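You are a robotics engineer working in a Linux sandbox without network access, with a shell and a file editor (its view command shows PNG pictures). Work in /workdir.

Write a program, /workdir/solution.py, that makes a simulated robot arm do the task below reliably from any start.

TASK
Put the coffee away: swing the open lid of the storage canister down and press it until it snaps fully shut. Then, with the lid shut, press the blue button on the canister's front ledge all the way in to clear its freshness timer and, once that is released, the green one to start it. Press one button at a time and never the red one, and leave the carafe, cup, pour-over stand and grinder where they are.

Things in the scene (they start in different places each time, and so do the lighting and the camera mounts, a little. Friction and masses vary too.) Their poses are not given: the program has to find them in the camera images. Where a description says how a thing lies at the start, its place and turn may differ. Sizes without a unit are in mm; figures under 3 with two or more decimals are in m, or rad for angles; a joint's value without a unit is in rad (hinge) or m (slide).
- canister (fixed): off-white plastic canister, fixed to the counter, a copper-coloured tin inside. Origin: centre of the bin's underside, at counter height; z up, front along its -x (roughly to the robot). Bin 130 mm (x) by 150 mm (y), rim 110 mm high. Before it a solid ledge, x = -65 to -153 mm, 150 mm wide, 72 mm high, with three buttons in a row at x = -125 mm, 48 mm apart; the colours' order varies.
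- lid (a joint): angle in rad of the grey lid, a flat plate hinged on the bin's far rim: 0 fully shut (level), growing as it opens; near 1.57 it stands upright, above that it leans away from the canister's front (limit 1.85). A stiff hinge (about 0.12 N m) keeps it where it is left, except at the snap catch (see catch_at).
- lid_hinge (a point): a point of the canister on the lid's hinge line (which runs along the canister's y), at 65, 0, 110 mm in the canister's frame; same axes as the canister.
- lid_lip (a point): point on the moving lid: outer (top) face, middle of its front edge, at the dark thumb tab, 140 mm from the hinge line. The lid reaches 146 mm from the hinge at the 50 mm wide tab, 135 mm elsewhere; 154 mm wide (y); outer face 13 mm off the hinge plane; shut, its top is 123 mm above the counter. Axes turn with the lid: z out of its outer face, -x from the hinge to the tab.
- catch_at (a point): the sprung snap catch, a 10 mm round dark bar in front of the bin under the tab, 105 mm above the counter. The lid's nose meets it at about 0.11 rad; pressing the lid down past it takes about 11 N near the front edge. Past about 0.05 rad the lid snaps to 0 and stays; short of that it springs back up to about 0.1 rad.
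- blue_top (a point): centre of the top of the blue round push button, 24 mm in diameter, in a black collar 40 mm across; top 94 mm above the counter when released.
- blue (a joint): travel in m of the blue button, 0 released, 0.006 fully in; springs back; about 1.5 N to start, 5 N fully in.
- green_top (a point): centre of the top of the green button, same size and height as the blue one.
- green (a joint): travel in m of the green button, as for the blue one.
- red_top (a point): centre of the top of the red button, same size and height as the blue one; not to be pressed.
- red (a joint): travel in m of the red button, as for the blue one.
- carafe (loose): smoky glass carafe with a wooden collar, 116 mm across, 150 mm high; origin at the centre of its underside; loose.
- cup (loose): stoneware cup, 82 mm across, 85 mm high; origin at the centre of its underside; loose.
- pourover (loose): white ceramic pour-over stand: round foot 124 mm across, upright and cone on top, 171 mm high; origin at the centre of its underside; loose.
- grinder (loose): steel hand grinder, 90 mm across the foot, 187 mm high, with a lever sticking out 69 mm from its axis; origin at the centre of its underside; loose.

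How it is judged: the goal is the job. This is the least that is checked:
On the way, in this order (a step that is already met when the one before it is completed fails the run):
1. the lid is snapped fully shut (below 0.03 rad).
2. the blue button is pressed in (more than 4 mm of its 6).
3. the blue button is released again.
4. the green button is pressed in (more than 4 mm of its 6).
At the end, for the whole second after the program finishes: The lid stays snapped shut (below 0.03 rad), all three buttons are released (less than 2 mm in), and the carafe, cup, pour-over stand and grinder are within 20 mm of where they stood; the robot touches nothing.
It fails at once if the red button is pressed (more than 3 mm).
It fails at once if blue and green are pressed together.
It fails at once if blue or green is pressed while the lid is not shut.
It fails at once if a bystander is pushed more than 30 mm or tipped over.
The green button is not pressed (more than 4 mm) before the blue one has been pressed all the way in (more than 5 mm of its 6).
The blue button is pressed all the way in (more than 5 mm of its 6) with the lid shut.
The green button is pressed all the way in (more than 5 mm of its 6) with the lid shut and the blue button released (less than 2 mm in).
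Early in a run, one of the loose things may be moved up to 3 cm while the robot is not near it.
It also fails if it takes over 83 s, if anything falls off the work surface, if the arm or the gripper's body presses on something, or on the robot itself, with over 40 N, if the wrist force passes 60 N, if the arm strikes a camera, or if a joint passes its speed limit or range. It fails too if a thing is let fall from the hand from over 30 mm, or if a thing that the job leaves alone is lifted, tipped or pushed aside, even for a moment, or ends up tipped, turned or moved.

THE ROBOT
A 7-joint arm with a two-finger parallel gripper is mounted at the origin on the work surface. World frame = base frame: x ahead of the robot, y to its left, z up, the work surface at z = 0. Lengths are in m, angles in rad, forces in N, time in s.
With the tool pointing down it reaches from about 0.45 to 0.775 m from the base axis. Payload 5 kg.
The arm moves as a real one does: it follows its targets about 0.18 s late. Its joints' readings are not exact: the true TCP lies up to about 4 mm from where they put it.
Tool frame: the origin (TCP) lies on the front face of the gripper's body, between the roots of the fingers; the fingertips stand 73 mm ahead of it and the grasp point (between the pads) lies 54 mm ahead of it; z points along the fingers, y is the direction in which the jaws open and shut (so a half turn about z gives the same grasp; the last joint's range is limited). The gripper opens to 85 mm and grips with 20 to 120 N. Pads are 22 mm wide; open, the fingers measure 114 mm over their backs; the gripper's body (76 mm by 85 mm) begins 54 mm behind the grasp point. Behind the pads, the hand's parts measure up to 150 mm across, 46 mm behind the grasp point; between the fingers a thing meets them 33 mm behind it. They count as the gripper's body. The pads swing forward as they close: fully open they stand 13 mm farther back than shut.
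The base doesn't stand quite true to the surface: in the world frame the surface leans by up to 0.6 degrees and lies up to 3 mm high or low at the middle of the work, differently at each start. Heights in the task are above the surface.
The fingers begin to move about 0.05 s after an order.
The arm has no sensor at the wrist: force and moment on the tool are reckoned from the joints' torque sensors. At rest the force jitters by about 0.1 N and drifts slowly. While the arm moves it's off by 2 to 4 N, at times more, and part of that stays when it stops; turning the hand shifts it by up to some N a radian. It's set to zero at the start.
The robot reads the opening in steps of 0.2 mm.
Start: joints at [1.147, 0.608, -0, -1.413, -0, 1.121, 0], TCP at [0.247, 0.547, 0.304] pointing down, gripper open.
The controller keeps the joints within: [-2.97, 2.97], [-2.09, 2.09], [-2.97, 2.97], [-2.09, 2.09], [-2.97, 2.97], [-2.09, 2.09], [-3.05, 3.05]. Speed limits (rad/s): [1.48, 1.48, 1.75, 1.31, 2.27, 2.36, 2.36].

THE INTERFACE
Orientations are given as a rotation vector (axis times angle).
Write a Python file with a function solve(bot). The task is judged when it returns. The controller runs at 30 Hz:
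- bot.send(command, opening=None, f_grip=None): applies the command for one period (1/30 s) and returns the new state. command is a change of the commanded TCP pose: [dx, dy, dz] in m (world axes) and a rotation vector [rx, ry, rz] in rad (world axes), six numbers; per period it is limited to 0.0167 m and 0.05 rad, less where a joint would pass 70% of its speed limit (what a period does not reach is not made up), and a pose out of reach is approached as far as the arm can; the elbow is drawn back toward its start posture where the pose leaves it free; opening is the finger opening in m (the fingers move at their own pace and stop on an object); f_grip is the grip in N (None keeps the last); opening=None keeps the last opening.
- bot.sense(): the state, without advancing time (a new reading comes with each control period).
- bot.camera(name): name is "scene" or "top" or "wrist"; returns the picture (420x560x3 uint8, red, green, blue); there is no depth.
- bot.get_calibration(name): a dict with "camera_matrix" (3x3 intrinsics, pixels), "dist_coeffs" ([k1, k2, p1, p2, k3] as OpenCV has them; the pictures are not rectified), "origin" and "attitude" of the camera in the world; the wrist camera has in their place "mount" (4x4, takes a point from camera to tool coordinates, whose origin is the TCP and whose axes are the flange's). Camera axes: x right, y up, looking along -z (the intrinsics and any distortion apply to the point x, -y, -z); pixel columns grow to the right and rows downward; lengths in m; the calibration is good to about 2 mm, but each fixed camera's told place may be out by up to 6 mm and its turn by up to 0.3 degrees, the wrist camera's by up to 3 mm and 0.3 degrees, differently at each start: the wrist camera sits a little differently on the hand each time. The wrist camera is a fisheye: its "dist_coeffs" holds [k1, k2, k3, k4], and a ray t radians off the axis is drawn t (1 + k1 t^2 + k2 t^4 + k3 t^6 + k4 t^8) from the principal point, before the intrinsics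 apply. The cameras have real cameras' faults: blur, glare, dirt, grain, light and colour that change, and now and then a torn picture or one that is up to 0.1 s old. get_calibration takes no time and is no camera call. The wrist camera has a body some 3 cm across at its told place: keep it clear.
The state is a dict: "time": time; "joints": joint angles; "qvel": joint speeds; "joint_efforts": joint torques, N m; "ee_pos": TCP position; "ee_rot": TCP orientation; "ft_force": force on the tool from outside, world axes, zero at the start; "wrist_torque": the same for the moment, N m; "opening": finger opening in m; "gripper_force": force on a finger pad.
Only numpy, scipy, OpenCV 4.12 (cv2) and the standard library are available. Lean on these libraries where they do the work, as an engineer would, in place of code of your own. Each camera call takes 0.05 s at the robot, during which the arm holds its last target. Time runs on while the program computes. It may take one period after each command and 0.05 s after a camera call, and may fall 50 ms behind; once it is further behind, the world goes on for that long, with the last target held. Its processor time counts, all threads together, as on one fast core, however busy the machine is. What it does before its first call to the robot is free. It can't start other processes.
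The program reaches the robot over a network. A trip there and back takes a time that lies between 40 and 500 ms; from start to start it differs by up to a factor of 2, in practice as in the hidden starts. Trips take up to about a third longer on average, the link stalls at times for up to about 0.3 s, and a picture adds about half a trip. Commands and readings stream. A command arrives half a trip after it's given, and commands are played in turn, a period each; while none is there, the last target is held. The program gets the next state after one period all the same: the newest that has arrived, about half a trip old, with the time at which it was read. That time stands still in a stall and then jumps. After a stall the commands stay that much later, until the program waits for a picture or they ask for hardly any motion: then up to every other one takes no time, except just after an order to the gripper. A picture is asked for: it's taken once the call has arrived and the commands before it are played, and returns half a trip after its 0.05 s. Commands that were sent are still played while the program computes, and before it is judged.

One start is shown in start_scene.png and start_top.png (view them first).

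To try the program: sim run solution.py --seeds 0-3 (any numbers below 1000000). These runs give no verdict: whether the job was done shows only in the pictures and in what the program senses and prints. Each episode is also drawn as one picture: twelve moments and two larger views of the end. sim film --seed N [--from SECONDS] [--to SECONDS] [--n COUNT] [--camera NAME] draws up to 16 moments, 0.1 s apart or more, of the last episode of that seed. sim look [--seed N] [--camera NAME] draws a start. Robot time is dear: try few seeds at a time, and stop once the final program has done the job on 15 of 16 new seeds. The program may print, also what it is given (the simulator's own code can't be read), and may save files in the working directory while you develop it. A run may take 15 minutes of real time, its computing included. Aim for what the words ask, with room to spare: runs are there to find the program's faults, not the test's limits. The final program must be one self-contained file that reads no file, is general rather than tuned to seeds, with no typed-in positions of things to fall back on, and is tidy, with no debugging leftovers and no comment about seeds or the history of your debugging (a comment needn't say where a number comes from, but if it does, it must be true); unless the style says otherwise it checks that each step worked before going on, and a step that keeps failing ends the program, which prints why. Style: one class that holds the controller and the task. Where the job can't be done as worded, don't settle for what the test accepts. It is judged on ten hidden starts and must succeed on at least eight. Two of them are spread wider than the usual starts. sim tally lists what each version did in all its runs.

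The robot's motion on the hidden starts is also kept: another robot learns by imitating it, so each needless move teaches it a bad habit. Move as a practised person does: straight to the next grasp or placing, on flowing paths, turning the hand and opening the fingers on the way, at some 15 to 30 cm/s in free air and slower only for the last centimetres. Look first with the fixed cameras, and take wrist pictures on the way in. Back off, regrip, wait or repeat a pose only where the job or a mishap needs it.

View /workdir/start_scene.png

View /workdir/start_top.png

```bash
cd /workdir; ls -la; sim --help; sim run --help; sim look --help; sim film --help; nproc; python3 -V
```

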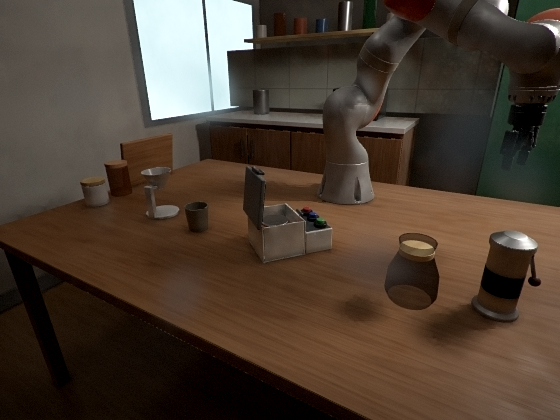

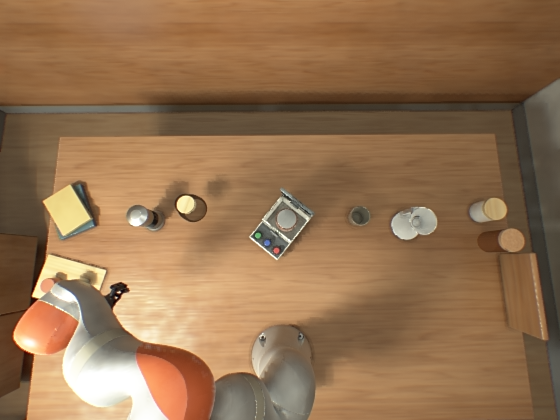

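```text
total 544
drwxr-xr-x  3 agent agent   4096 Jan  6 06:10 .
drwxr-xr-x 23 root  root    4096 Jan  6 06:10 ..
drwxr-xr-x  2 agent agent   4096 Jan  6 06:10 pics
-rw-r--r--  1 agent agent 304920 Jan  1  1970 start_scene.png
-rw-r--r--  1 agent agent 233947 Jan  1  1970 start_top.png
usage: sim [-h] {run,look,film,tally} ...

positional arguments:
  {run,look,film,tally}

options:
  -h, --help            show this help message and exit
usage: sim run [-h] [--seeds SEEDS] [--film] program

positional arguments:
  program

options:
  -h, --help     show this help message and exit
  --seeds SEEDS
  --film
usage: sim look [-h] [--seed SEED] [--camera CAMERA]

options:
  -h, --help       show this help message and exit
  --seed SEED
  --camera CAMERA
usage: sim film [-h] [--seed SEED] [--from START] [--to STOP] [--n N]
                [--camera CAMERA]

options:
  -h, --help       show this help message and exit
  --seed SEED
  --from START
  --to STOP
  --n N
  --camera CAMERA
4
Python 3.13.15
```

```bash
cd /workdir; for s in 1 2 3 4 5 6 7 8; do sim look --seed $s --camera top;  sim look --seed $s --camera scene; done; sim look --seed 1 --camera wrist; ls pics; python3 -c "import cv2,scipy,numpy;print(cv2.__version__,scipy.__version__,numpy.__version__)"; pip list 2>/dev/null
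```

```text
picture: /workdir/pics/look_1.png
picture: /workdir/pics/look_2.png
picture: /workdir/pics/look_3.png
picture: /workdir/pics/look_4.png
picture: /workdir/pics/look_5.png
picture: /workdir/pics/look_6.png
picture: /workdir/pics/look_7.png
picture: /workdir/pics/look_8.png
picture: /workdir/pics/look_9.png
picture: /workdir/pics/look_10.png
picture: /workdir/pics/look_11.png
picture: /workdir/pics/look_12.png
picture: /workdir/pics/look_13.png
picture: /workdir/pics/look_14.png
picture: /workdir/pics/look_15.png
picture: /workdir/pics/look_16.png
picture: /workdir/pics/look_17.png
look_1.png
look_10.png
look_11.png
look_12.png
look_13.png
look_14.png
look_15.png
look_16.png
look_17.png
look_2.png
look_3.png
look_4.png
look_5.png
look_6.png
look_7.png
look_8.png
look_9.png
4.12.0 1.16.1 2.3.5
```

```bash
cd /workdir; cat > mont.py <<'E'
import cv2,sys,numpy as np
out=sys.argv[1];n=int(sys.argv[2]);ims=[cv2.imread(f) for f in sys.argv[3:]]
while len(ims)%n: ims.append(np.zeros_like(ims[0]))
cv2.imwrite(out,np.vstack([np.hstack(ims[i:i+n]) for i in range(0,len(ims),n)]))
E
python3 mont.py m1.png 3 pics/look_{1,3,5,7,9,11,13,15,17}.png; python3 mont.py m2.png 3 pics/look_{2,4,6,8,10,12,14,16}.png
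```

View /workdir/m1.png

View /workdir/m2.png

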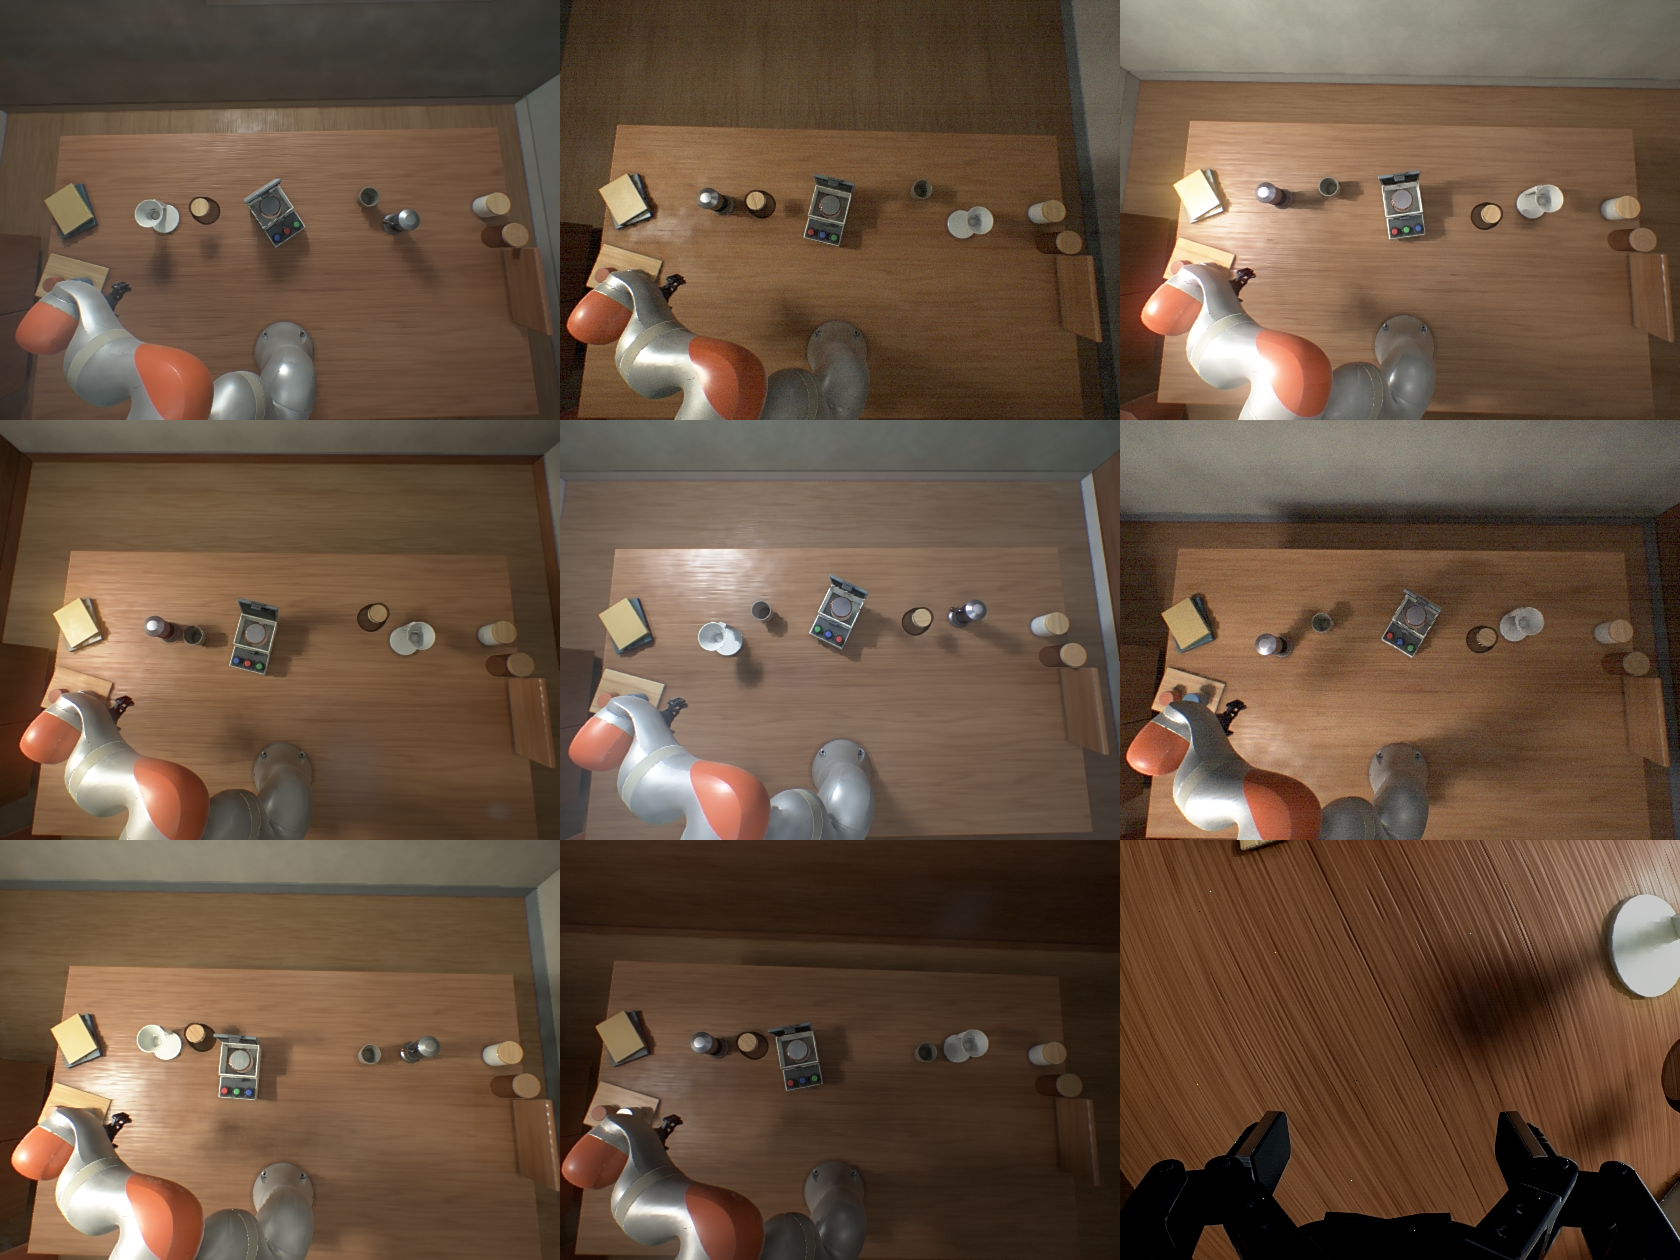

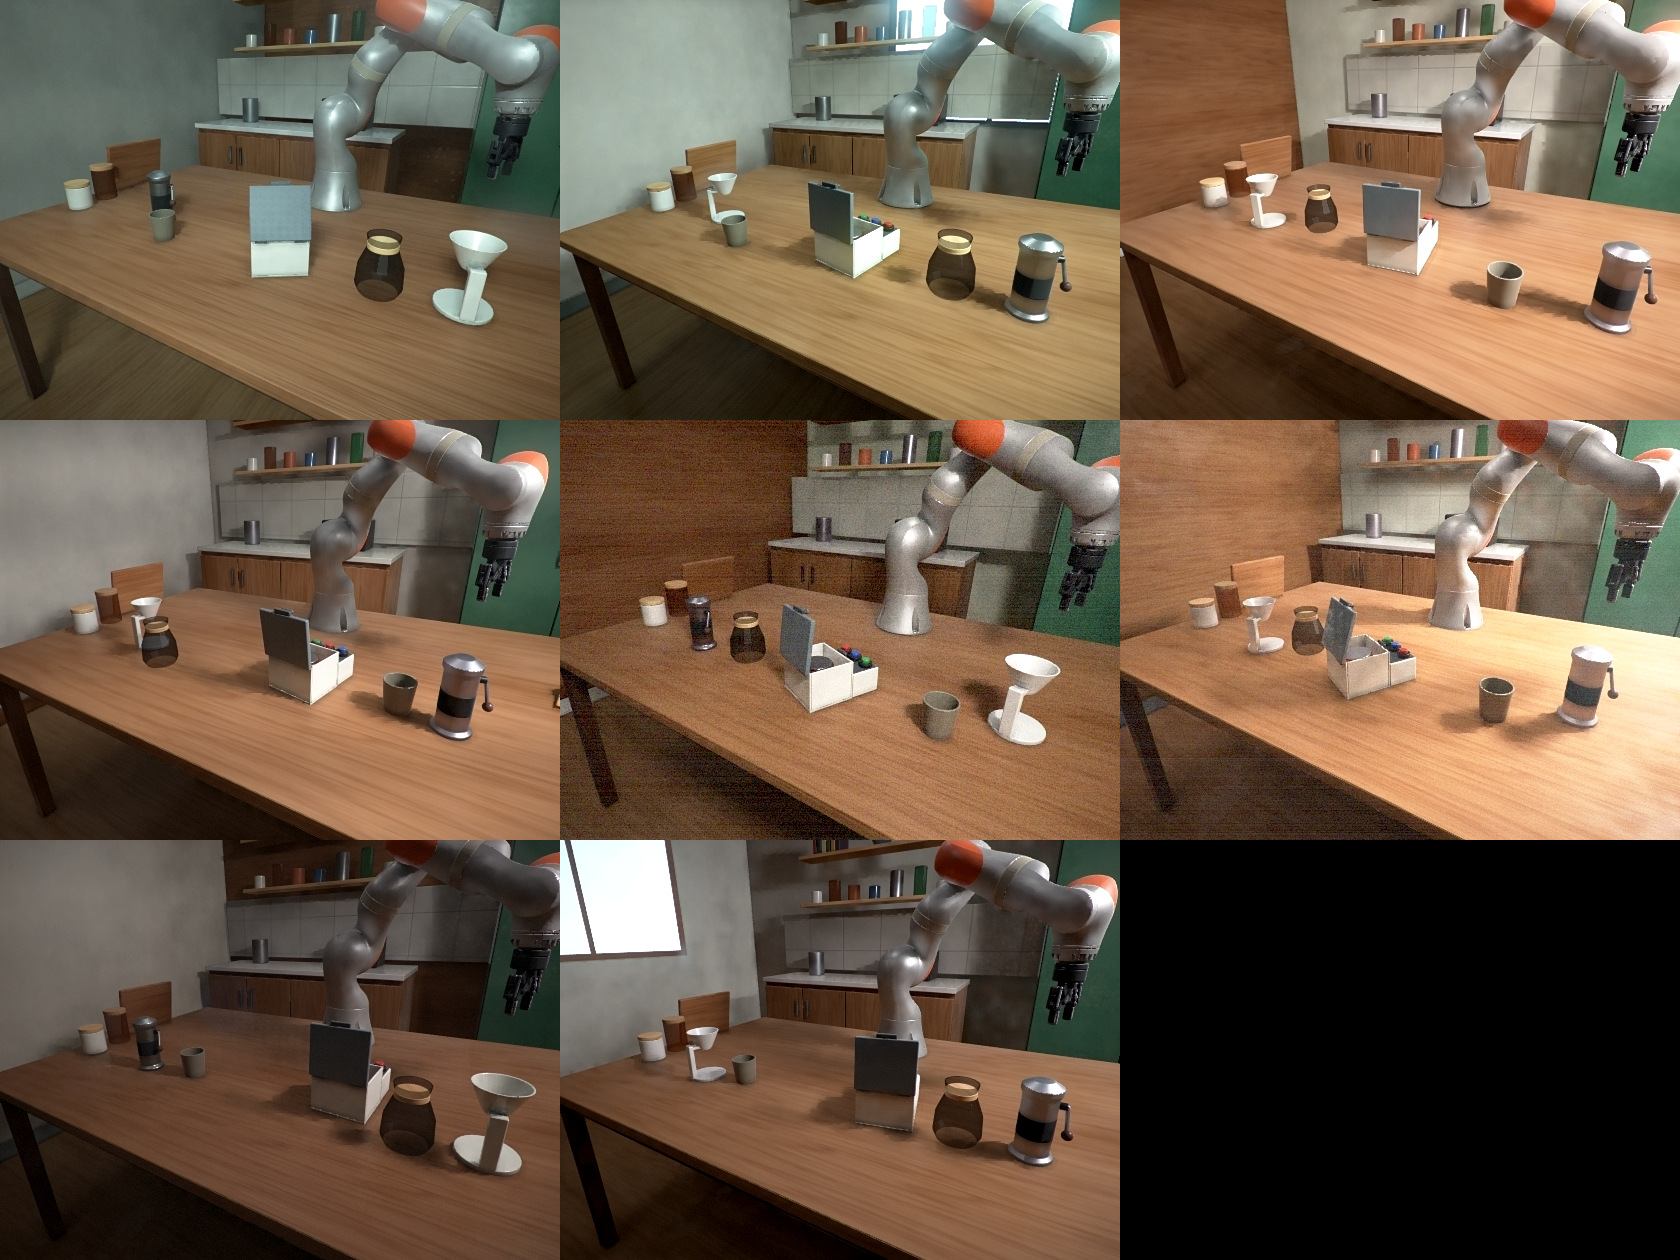

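```bash
cd /workdir; mkdir -p d; cat > probe.py <<'E'
import numpy as np,cv2,pickle,time,os
def solve(bot):
    D={'cal':{n:bot.get_calibration(n) for n in ('scene','top','wrist')},'s':bot.sense()}
    for n in ('top','scene','top'):
        D.setdefault(n,[]).append(bot.camera(n)); print(n,bot.sense()['time'])
    k=len(os.listdir('d'))
    if k==0: print(D['cal'],D['s'])
    pickle.dump(D,open('d/p%d.pkl'%k,'wb'))
E
sim run probe.py --seeds 1; ls d
```

```text
seed 1: ran (2.68 s)
  peaks (forces smoothed over 0.04 s; joint_speed as a share of its limit): {'wrist_N': 0.03, 'joint_speed': 0.0}
  printed:
    top 0.3333
    scene 0.725
    top 1.1667
    {'scene': {'camera_matrix': array([[332.94625,   0.     , 273.6725 ],
           [  0.     , 332.61375, 208.49375],
           [  0.     ,   0.     ,   1.     ]]), 'dist_coeffs': array([0., 0., 0., 0., 0.]), 'origin': array([1.32711799, 0.43439564, 0.46573781]), 'attitude': array([0.74011893, 1.23420657, 1.781676  ])}, 'top': {'camera_matrix': array([[303.6075    ,   0.        , 281.73416667],
           [  0.        , 303.6075    , 205.93      ],
           [  0.        ,   0.        ,   1.        ]]), 'dist_coeffs': array([0., 0., 0., 0., 0.]), 'origin': array([0.39574736, 0.00590318, 1.31160762]), 'attitude': array([ 0.1222616 , -0.11955162, -1.58759581])}, 'wrist': {'camera_matrix': array([[366.8875,   0.    , 279.5   ],
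           [  0.    , 366.625 , 209.5   ],
           [  0.    ,   0.    ,   1.    ]]), 'dist_coeffs': array([-0.012,  0.   ,  0.   ,  0.   ]), 'mount': array([[ 9.75644900e-05,  9.59616699e-01,  2.81310828e-01,
             7.14550847e-02],
           [ 9.99999991e-01, -1.18886376e-04,  5.87281427e-05,
             1.32552339e-03],
           [ 8.98005313e-05,  2.81310820e-01, -9.59616702e-01,
            -6.99094284e-02],
           [ 0.00000000e+00,  0.00000000e+00,  0.00000000e+00,
             1.00000000e+00]])}} {'time': 0.0, 'joints': array([ 1.14700074e+00,  6.07801968e-01,  7.37839252e-07, -1.41320236e+00,
            1.10100395e-06,  1.12060198e+00, -1.67456568e-06]), 'qvel': array([-0.001997  , -0.00020319,  0.00247032,  0.00189455,  0.00123519,
            0.00191649,  0.00090227]), 'joint_efforts': array([-4.48404254e-01, -5.79985246e+01, -7.22823371e-01,  2.39578572e+01,
           -6.53728660e-01, -9.39300914e-04,  1.39144435e-02]), 'ee_pos': array([0.24672787, 0.54690886, 0.30391906]), 'ee_rot': array([ 2.63895278e+00,  1.70455084e+00, -1.92149345e-05]), 'ft_force': array([0., 0., 0.]), 'wrist_torque': array([ 0.00301484, -0.00689782,  0.00204079]), 'gripper_force': 0.0, 'opening': 0.08536200000000001}
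1 run
p0.pkl
```

```bash
cd /workdir; mkdir -p tops; for s in $(seq 1 48); do f=$(sim look --seed $s --camera top | awk '{print $2}'); mv $f tops/t$s.png; done
python3 - <<'E'
import cv2,numpy as np
ims=[cv2.resize(cv2.imread(f'tops/t{s}.png')[160:280,200:360],None,fx=1.5,fy=1.5,interpolation=cv2.INTER_CUBIC) for s in range(1,49)]
cv2.imwrite('m1.png',np.vstack([np.hstack(ims[i:i+8]) for i in range(0,48,8)]))
E
```

View /workdir/m1.png

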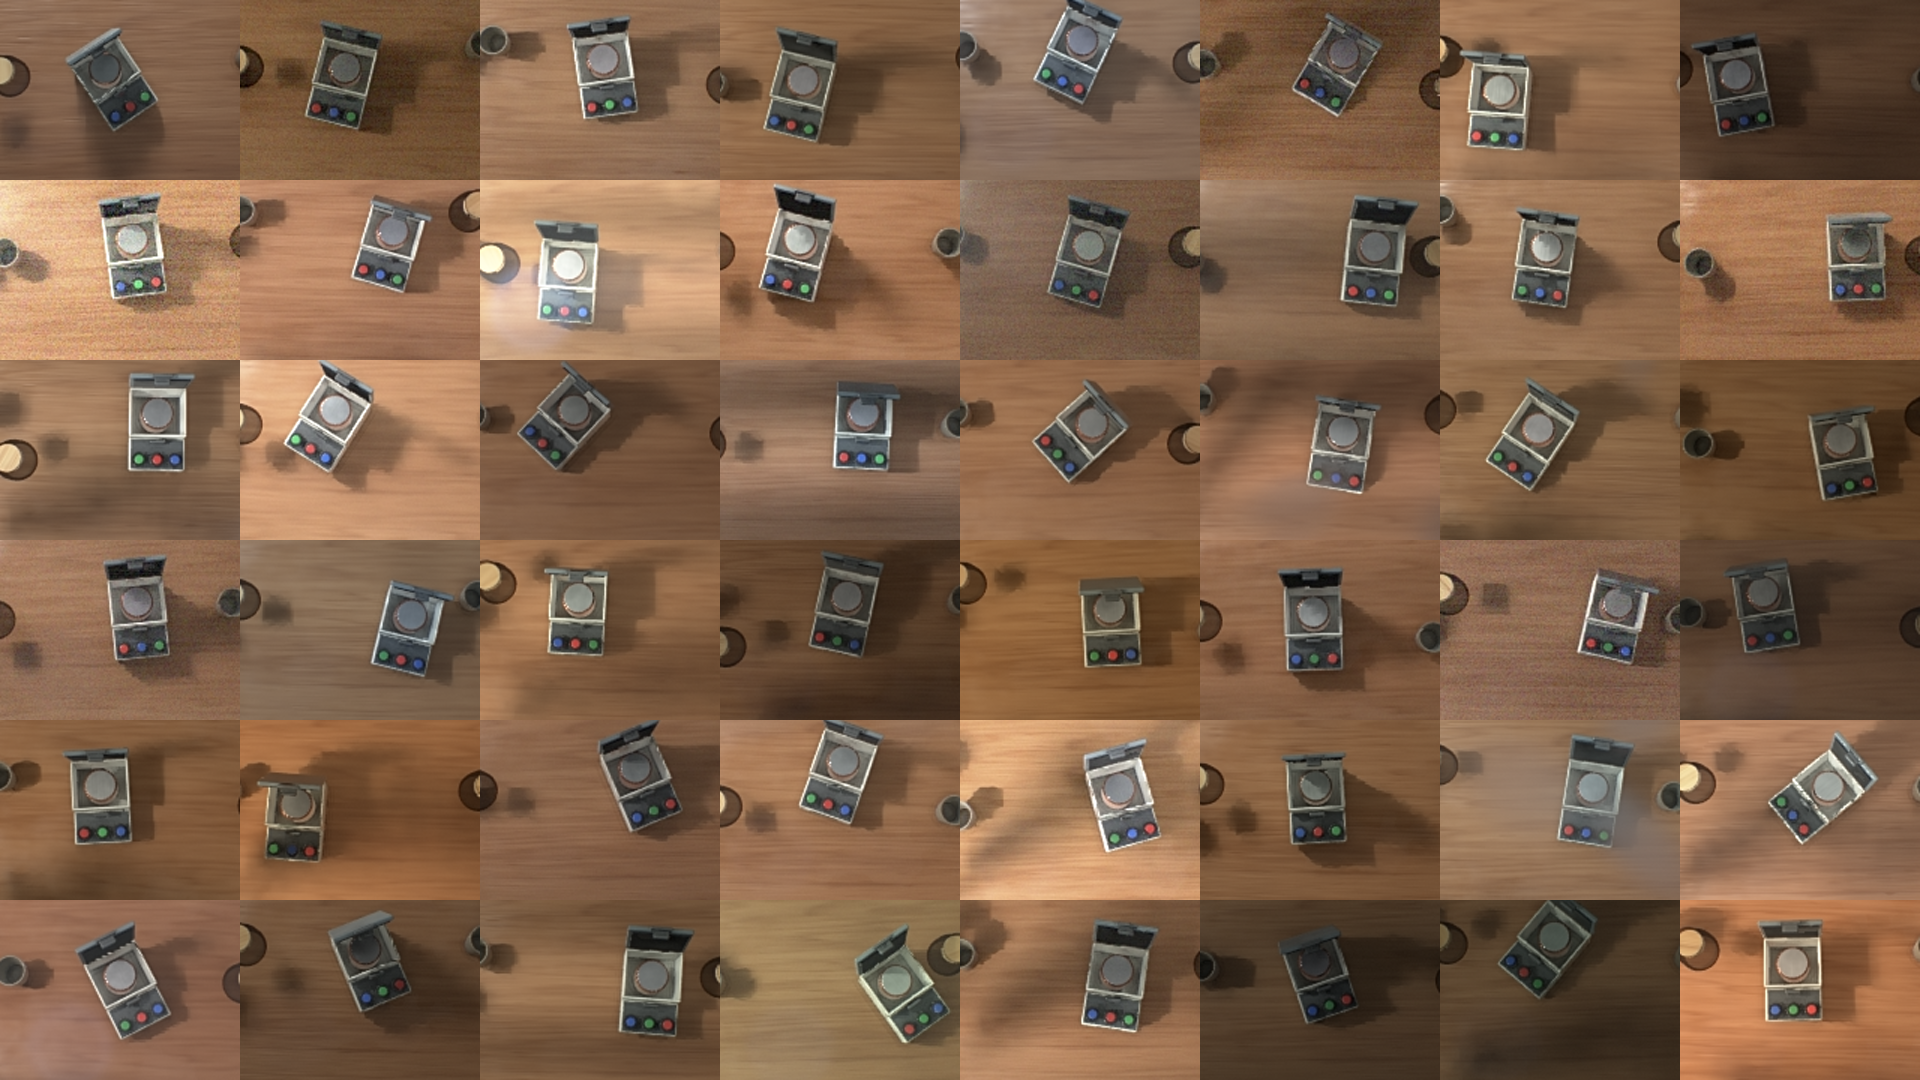

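```bash
cd /workdir; cat > vis.py <<'E'
import numpy as np,cv2,itertools
from scipy.spatial.transform import Rotation as Rot
from scipy import ndimage
FLIP=np.diag([1.,-1,-1])
def project(view,P):
    K,d,R,o,fish=view
    c=(P.reshape(-1,3)-o)@R@FLIP
    rho=np.hypot(c[:,0],c[:,1])+1e-12
    if fish:
        t=np.arctan2(rho,c[:,2]); xy=c[:,:2]*(t*np.polyval([*d[::-1],1],t*t)/rho)[:,None]
    else: xy=c[:,:2]/c[:,2:]
    return (xy*[K[0,0],K[1,1]]+K[:2,2]).reshape(P.shape[:-1]+(2,))
def find(img,view,lo,hi,res):
    xs,ys=np.arange(lo[0],hi[0],res),np.arange(lo[1],hi[1],res)
    P=np.stack(np.broadcast_arrays(xs[:,None],ys[None],0.094),-1)
    uv=project(view,P).astype(np.float32)
    flat=cv2.remap(img,uv,None,cv2.INTER_LINEAR,borderMode=cv2.BORDER_REPLICATE).astype(np.float32)
    n=int(0.02/res); r=np.hypot(*np.mgrid[-n:n+1,-n:n+1])*res
    disc=(r<=0.011).astype(np.float32); ring=((r>=0.015)&(r<=0.02)).astype(np.float32)
    a=cv2.filter2D(flat,-1,disc/disc.sum()); b=cv2.filter2D(flat,-1,ring/ring.sum())
    d=(a-b)/(a.mean(2,keepdims=True)+20)
    sc=[d[...,i]-np.maximum(d[...,i-1],d[...,i-2]) for i in range(3)]
    peaks=[]
    for s in sc:
        ij=np.argwhere((s==cv2.dilate(s,np.ones((n,n))))&(s>0.03))
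        v=s[tuple(ij.T)];k=np.argsort(-v)[:12]
        peaks.append([(np.array(lo)+ij[i]*res,v[i]) for i in k])
    best=None
    for tr in itertools.product(*peaks):
        p=np.array([t[0] for t in tr]); 
        if np.ptp(p,axis=0).max()>0.11: continue
        o=np.argsort(p[:,1]); ax=p[o[2]]-p[o[0]]; ax/=np.linalg.norm(ax)+1e-9
        e=np.abs(p[o]-p.mean(0)-np.outer([-1,0,1],ax)*0.048).max()
        if e<0.007:
            q=min(t[1] for t in tr)
            if best is None or q>best[0]: best=(q,p.mean(0),np.arctan2(-ax[0],ax[1]),o,e,[t[1] for t in tr],[pk[1][1] if len(pk)>1 else 0 for pk in peaks])
    return best,flat
if __name__=='__main__':
    import pickle,time
    np.set_printoptions(precision=3,suppress=True)
    c=pickle.load(open('d/p0.pkl','rb'))['cal']['top']
    v=(c['camera_matrix'],c['dist_coeffs'],Rot.from_rotvec(c['attitude']).as_matrix(),c['origin'],False)
    for s in range(1,49):
        t=time.time();b,f=find(cv2.imread(f'tops/t{s}.png')[...,::-1].copy(),v,(0.25,-0.45),(0.8,0.45),0.002)
        if b is None: print(s,None);continue
        ex=np.array([np.cos(b[2]),np.sin(b[2])])
        print(s,b[1],b[1]+.125*ex,round(np.degrees(b[2])),b[3],round(b[4],4),np.array(b[5]),np.array(b[6]),'rb %.3f rl %.3f'%(np.hypot(*b[1]),np.hypot(*(b[1]+.26*ex))),round(time.time()-t,3))
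E
python3 vis.py
```

```text
1 [ 0.483 -0.011] [0.59  0.054] 31 [1 0 2] 0.0007 [0.507 0.266 0.316] [0.094 0.091 0.137] rb 0.483 rl 0.716 0.351
2 [0.471 0.086] [0.592 0.054] -15 [1 2 0] 0.0013 [0.556 0.282 0.319] [0.129 0.106 0.319] rb 0.478 rl 0.723 0.392
3 [ 0.489 -0.009] [0.612 0.009] 8 [2 1 0] 0.0008 [0.553 0.307 0.344] [0.136 0.033 0.146] rb 0.489 rl 0.746 0.414
4 [0.439 0.146] [0.559 0.112] -16 [1 0 2] 0.0007 [0.545 0.279 0.331] [0.084 0.085 0.164] rb 0.462 rl 0.693 0.403
5 [0.553 0.063] [0.666 0.008] -26 [0 2 1] 0.0007 [0.548 0.269 0.39 ] [0.148 0.109 0.134] rb 0.557 rl 0.789 0.311
6 [0.522 0.015] [ 0.628 -0.052] -32 [1 2 0] 0.0008 [0.565 0.266 0.349] [0.155 0.136 0.158] rb 0.522 rl 0.752 0.505
7 [0.407 0.189] [0.531 0.182] -4 [2 1 0] 0.0014 [0.576 0.294 0.385] [0.156 0.038 0.183] rb 0.449 rl 0.688 0.439
8 [0.45  0.165] [0.573 0.186] 9 [1 2 0] 0.0013 [0.544 0.286 0.332] [0.161 0.096 0.146] rb 0.479 rl 0.736 0.558
9 [ 0.489 -0.033] [ 0.613 -0.017] 7 [0 1 2] 0.0013 [0.479 0.291 0.323] [0.137 0.067 0.189] rb 0.490 rl 0.747 0.353
10 [ 0.515 -0.039] [ 0.634 -0.078] -18 [1 2 0] 0.0009 [0.572 0.258 0.361] [0.163 0.116 0.133] rb 0.517 rl 0.772 0.255
11 [0.421 0.111] [0.546 0.1  ] -5 [2 0 1] 0.0013 [0.32  0.187 0.247] [0.07  0.037 0.111] rb 0.436 rl 0.686 0.37
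12 [0.493 0.157] [0.613 0.123] -16 [1 0 2] 0.0014 [0.575 0.298 0.364] [0.109 0.107 0.159] rb 0.517 rl 0.747 0.389
13 [0.475 0.028] [ 0.594 -0.008] -17 [0 1 2] 0.0013 [0.535 0.26  0.301] [0.117 0.052 0.165] rb 0.475 rl 0.725 0.315
14 [ 0.465 -0.119] [ 0.589 -0.134] -7 [1 2 0] 0.0013 [0.591 0.302 0.34 ] [0.124 0.084 0.139] rb 0.480 rl 0.738 0.364
15 [0.469 0.071] [0.592 0.05 ] -10 [0 2 1] 0.0013 [0.528 0.253 0.353] [0.106 0.087 0.134] rb 0.474 rl 0.725 0.374
16 [ 0.475 -0.139] [ 0.6   -0.136] 1 [1 0 2] 0.0013 [0.56  0.269 0.346] [0.122 0.074 0.222] rb 0.495 rl 0.747 0.34
17 [ 0.502 -0.084] [ 0.627 -0.089] -2 [2 0 1] 0.0 [0.609 0.304 0.35 ] [0.081 0.096 0.14 ] rb 0.509 rl 0.768 0.406
18 [0.534 0.147] [0.64 0.08] -32 [2 0 1] 0.0008 [0.512 0.302 0.399] [0.087 0.107 0.14 ] rb 0.554 rl 0.754 0.339
19 [0.551 0.17 ] [0.64  0.083] -44 [1 0 2] 0.0008 [0.488 0.245 0.329] [0.117 0.096 0.132] rb 0.576 rl 0.737 0.607
20 [ 0.505 -0.043] [ 0.63  -0.051] -4 [1 2 0] 0.0012 [0.556 0.279 0.4  ] [0.162 0.114 0.16 ] rb 0.507 rl 0.767 0.337
21 [0.519 0.076] [ 0.601 -0.019] -49 [2 1 0] 0.001 [0.561 0.265 0.314] [0.12  0.032 0.145] rb 0.525 rl 0.700 0.361
22 [ 0.453 -0.026] [ 0.576 -0.049] -11 [0 2 1] 0.0008 [0.493 0.202 0.253] [0.082 0.063 0.118] rb 0.454 rl 0.713 0.399
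23 [0.487 0.142] [0.59  0.072] -34 [2 0 1] 0.0007 [0.52  0.273 0.357] [0.104 0.092 0.171] rb 0.507 rl 0.702 0.444
24 [ 0.433 -0.114] [ 0.556 -0.096] 8 [0 1 2] 0.0007 [0.582 0.318 0.306] [0.123 0.035 0.194] rb 0.447 rl 0.694 0.364
25 [ 0.482 -0.042] [ 0.607 -0.031] 5 [1 2 0] 0.002 [0.555 0.252 0.325] [0.125 0.09  0.148] rb 0.484 rl 0.741 0.37
26 [ 0.447 -0.092] [ 0.568 -0.121] -13 [2 0 1] 0.0007 [0.574 0.266 0.373] [0.107 0.101 0.141] rb 0.456 rl 0.716 0.438
27 [0.494 0.082] [0.619 0.072] -5 [1 0 2] 0.0002 [0.625 0.272 0.375] [0.105 0.104 0.16 ] rb 0.501 rl 0.756 0.567
28 [0.499 0.024] [ 0.621 -0.005] -13 [2 1 0] 0.0007 [0.581 0.257 0.305] [0.112 0.034 0.147] rb 0.500 rl 0.753 0.404
29 [ 0.46  -0.071] [ 0.585 -0.065] 2 [2 0 1] 0.0013 [0.645 0.296 0.313] [0.094 0.073 0.194] rb 0.465 rl 0.722 0.408
30 [0.452 0.032] [0.577 0.032] 0 [0 1 2] 0.0 [0.556 0.246 0.356] [0.09  0.047 0.16 ] rb 0.453 rl 0.713 0.418
31 [ 0.479 -0.112] [ 0.601 -0.142] -14 [2 1 0] 0.0026 [0.571 0.256 0.393] [0.225 0.054 0.213] rb 0.492 rl 0.752 0.301
32 [0.509 0.096] [0.633 0.114] 8 [1 2 0] 0.0007 [0.507 0.253 0.301] [0.109 0.064 0.115] rb 0.518 rl 0.778 0.319
33 [0.47  0.063] [0.595 0.068] 2 [2 1 0] 0.0014 [0.571 0.303 0.341] [0.135 0.037 0.158] rb 0.474 rl 0.734 0.37
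34 [0.426 0.199] [0.551 0.188] -5 [0 2 1] 0.0012 [0.569 0.29  0.267] [0.145 0.054 0.177] rb 0.470 rl 0.707 0.415
35 [ 0.525 -0.129] [ 0.642 -0.087] 20 [0 1 2] 0.0022 [0.551 0.261 0.355] [0.122 0.036 0.149] rb 0.540 rl 0.770 0.387
36 [0.545 0.047] [0.662 0.003] -21 [2 0 1] 0.0007 [0.585 0.268 0.366] [0.143 0.101 0.142] rb 0.547 rl 0.790 0.279
37 [ 0.463 -0.123] [ 0.584 -0.092] 14 [0 2 1] 0.0013 [0.579 0.262 0.365] [0.108 0.102 0.148] rb 0.479 rl 0.717 0.308
38 [0.47  0.022] [0.595 0.027] 2 [1 0 2] 0.0 [0.55  0.291 0.338] [0.089 0.081 0.169] rb 0.471 rl 0.731 0.271
39 [ 0.466 -0.052] [ 0.589 -0.073] -10 [1 2 0] 0.0013 [0.453 0.139 0.31 ] [0.08  0.072 0.121] rb 0.469 rl 0.729 0.311
40 [0.514 0.036] [ 0.591 -0.062] -52 [0 2 1] 0.0003 [0.557 0.248 0.313] [0.099 0.077 0.157] rb 0.515 rl 0.696 0.536
41 [ 0.455 -0.041] [0.567 0.014] 26 [2 0 1] 0.0007 [0.535 0.248 0.326] [0.077 0.085 0.122] rb 0.456 rl 0.692 0.539
42 [ 0.524 -0.045] [0.64  0.001] 22 [0 1 2] 0.0008 [0.499 0.286 0.376] [0.125 0.036 0.152] rb 0.526 rl 0.767 0.305
43 [ 0.438 -0.113] [ 0.562 -0.128] -7 [0 1 2] 0.003 [0.569 0.302 0.363] [0.14  0.038 0.17 ] rb 0.452 rl 0.711 0.364
44 [ 0.449 -0.206] [ 0.552 -0.136] 34 [2 1 0] 0.0007 [0.477 0.279 0.274] [0.099 0.037 0.136] rb 0.494 rl 0.667 0.356
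45 [ 0.455 -0.064] [ 0.579 -0.085] -9 [1 0 2] 0.0013 [0.543 0.28  0.349] [0.137 0.101 0.144] rb 0.460 rl 0.720 0.458
46 [ 0.488 -0.009] [0.608 0.026] 17 [0 1 2] 0.0013 [0.531 0.259 0.386] [0.126 0.036 0.141] rb 0.488 rl 0.740 0.393
47 [0.58  0.112] [0.673 0.029] -42 [1 0 2] 0.0001 [0.482 0.273 0.323] [0.12  0.082 0.164] rb 0.591 rl 0.777 0.374
48 [0.477 0.035] [0.602 0.032] -1 [0 1 2] 0.0013 [0.636 0.283 0.311] [0.108 0.038 0.165] rb 0.478 rl 0.737 0.334
```

```bash
cd /workdir; cat > lid.py <<'E'
from vis import *
import pickle
c=pickle.load(open('d/p0.pkl','rb'))['cal']['top']
v=(c['camera_matrix'],c['dist_coeffs'],Rot.from_rotvec(c['attitude']).as_matrix(),c['origin'],False)
tiles=[]
for s in range(1,49):
    img=cv2.imread(f'tops/t{s}.png')[...,::-1].copy()
    b,f=find(img,v,(0.35,-0.3),(0.65,0.3),0.002)
    R=Rot.from_euler('z',b[2]).as_matrix(); o=np.r_[b[1],0]+R[:,0]*.125
    th=np.arange(0.9,2.15,0.01)[:,None]; y=np.r_[-0.062:-0.03:0.003,0.032:0.064:0.003][None]
    P=np.stack(np.broadcast_arrays(.065-.135*np.cos(th)+.013*np.sin(th),y,.11+.135*np.sin(th)+.013*np.cos(th)),-1)@R.T+o
    px=cv2.remap(img,project(v,P).astype(np.float32),None,cv2.INTER_LINEAR).astype(float).mean(1)
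    w=(px[:,0]-px[:,2])/(px.sum(1)+10)
    wood=np.median(w[-15:]); grey=np.percentile(w,10)
    k=np.nonzero(w<(wood+grey)/2)[0][-1]
    print(s,'%.2f  wood %.2f grey %.2f'%(th[k,0],wood,grey))
    t=cv2.resize(img[150:270,200:360,::-1],None,fx=1.5,fy=1.5,interpolation=cv2.INTER_CUBIC)
    for q in project(v,P[k,[0,-1]]): cv2.circle(t,tuple(((q-[200,150]+.5)*1.5-.5).round().astype(int)),2,(0,255,255),-1)
    cv2.putText(t,'%d %.2f'%(s,th[k,0]),(3,15),0,.5,(255,255,255)); tiles.append(t)
cv2.imwrite('m1.png',np.vstack([np.hstack(tiles[i:i+8]) for i in range(0,48,8)]))
E
python3 lid.py | paste - - -
```

View /workdir/m1.png

```text
1 1.35  wood 0.16 grey 0.00	2 1.56  wood 0.23 grey 0.03	3 1.53  wood 0.18 grey 0.01
4 1.69  wood 0.21 grey 0.03	5 1.47  wood 0.13 grey -0.03	6 1.30  wood 0.22 grey 0.03
7 1.56  wood 0.20 grey 0.06	8 1.51  wood 0.21 grey 0.04	9 1.57  wood 0.19 grey -0.00
10 1.23  wood 0.20 grey 0.01	11 1.62  wood 0.17 grey -0.00	12 1.72  wood 0.20 grey 0.00
13 1.62  wood 0.18 grey -0.02	14 1.71  wood 0.18 grey -0.01	15 1.47  wood 0.19 grey 0.04
16 1.34  wood 0.22 grey 0.06	17 1.51  wood 0.18 grey 0.00	18 1.53  wood 0.19 grey 0.04
19 1.42  wood 0.21 grey 0.05	20 1.30  wood 0.15 grey -0.02	21 1.34  wood 0.21 grey 0.05
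22 1.41  wood 0.21 grey 0.03	23 1.54  wood 0.21 grey 0.05	24 1.38  wood 0.26 grey 0.09
25 1.60  wood 0.18 grey 0.01	26 1.33  wood 0.15 grey -0.02	27 1.31  wood 0.22 grey 0.05
28 1.51  wood 0.23 grey 0.02	29 1.35  wood 0.28 grey 0.10	30 1.62  wood 0.20 grey 0.01
31 1.26  wood 0.17 grey 0.02	32 1.30  wood 0.20 grey 0.04	33 1.48  wood 0.23 grey 0.04
34 1.28  wood 0.27 grey 0.13	35 1.54  wood 0.20 grey 0.05	36 1.46  wood 0.20 grey 0.02
37 1.61  wood 0.19 grey 0.01	38 1.39  wood 0.22 grey 0.03	39 1.71  wood 0.14 grey -0.01
40 1.61  wood 0.18 grey 0.01	41 1.64  wood 0.19 grey -0.01	42 1.34  wood 0.20 grey 0.00
43 1.74  wood 0.21 grey 0.01	44 1.68  wood 0.18 grey 0.02	45 1.70  wood 0.21 grey 0.00
46 1.33  wood 0.20 grey 0.01	47 1.58  wood 0.20 grey 0.01	48 1.58  wood 0.27 grey 0.08
```

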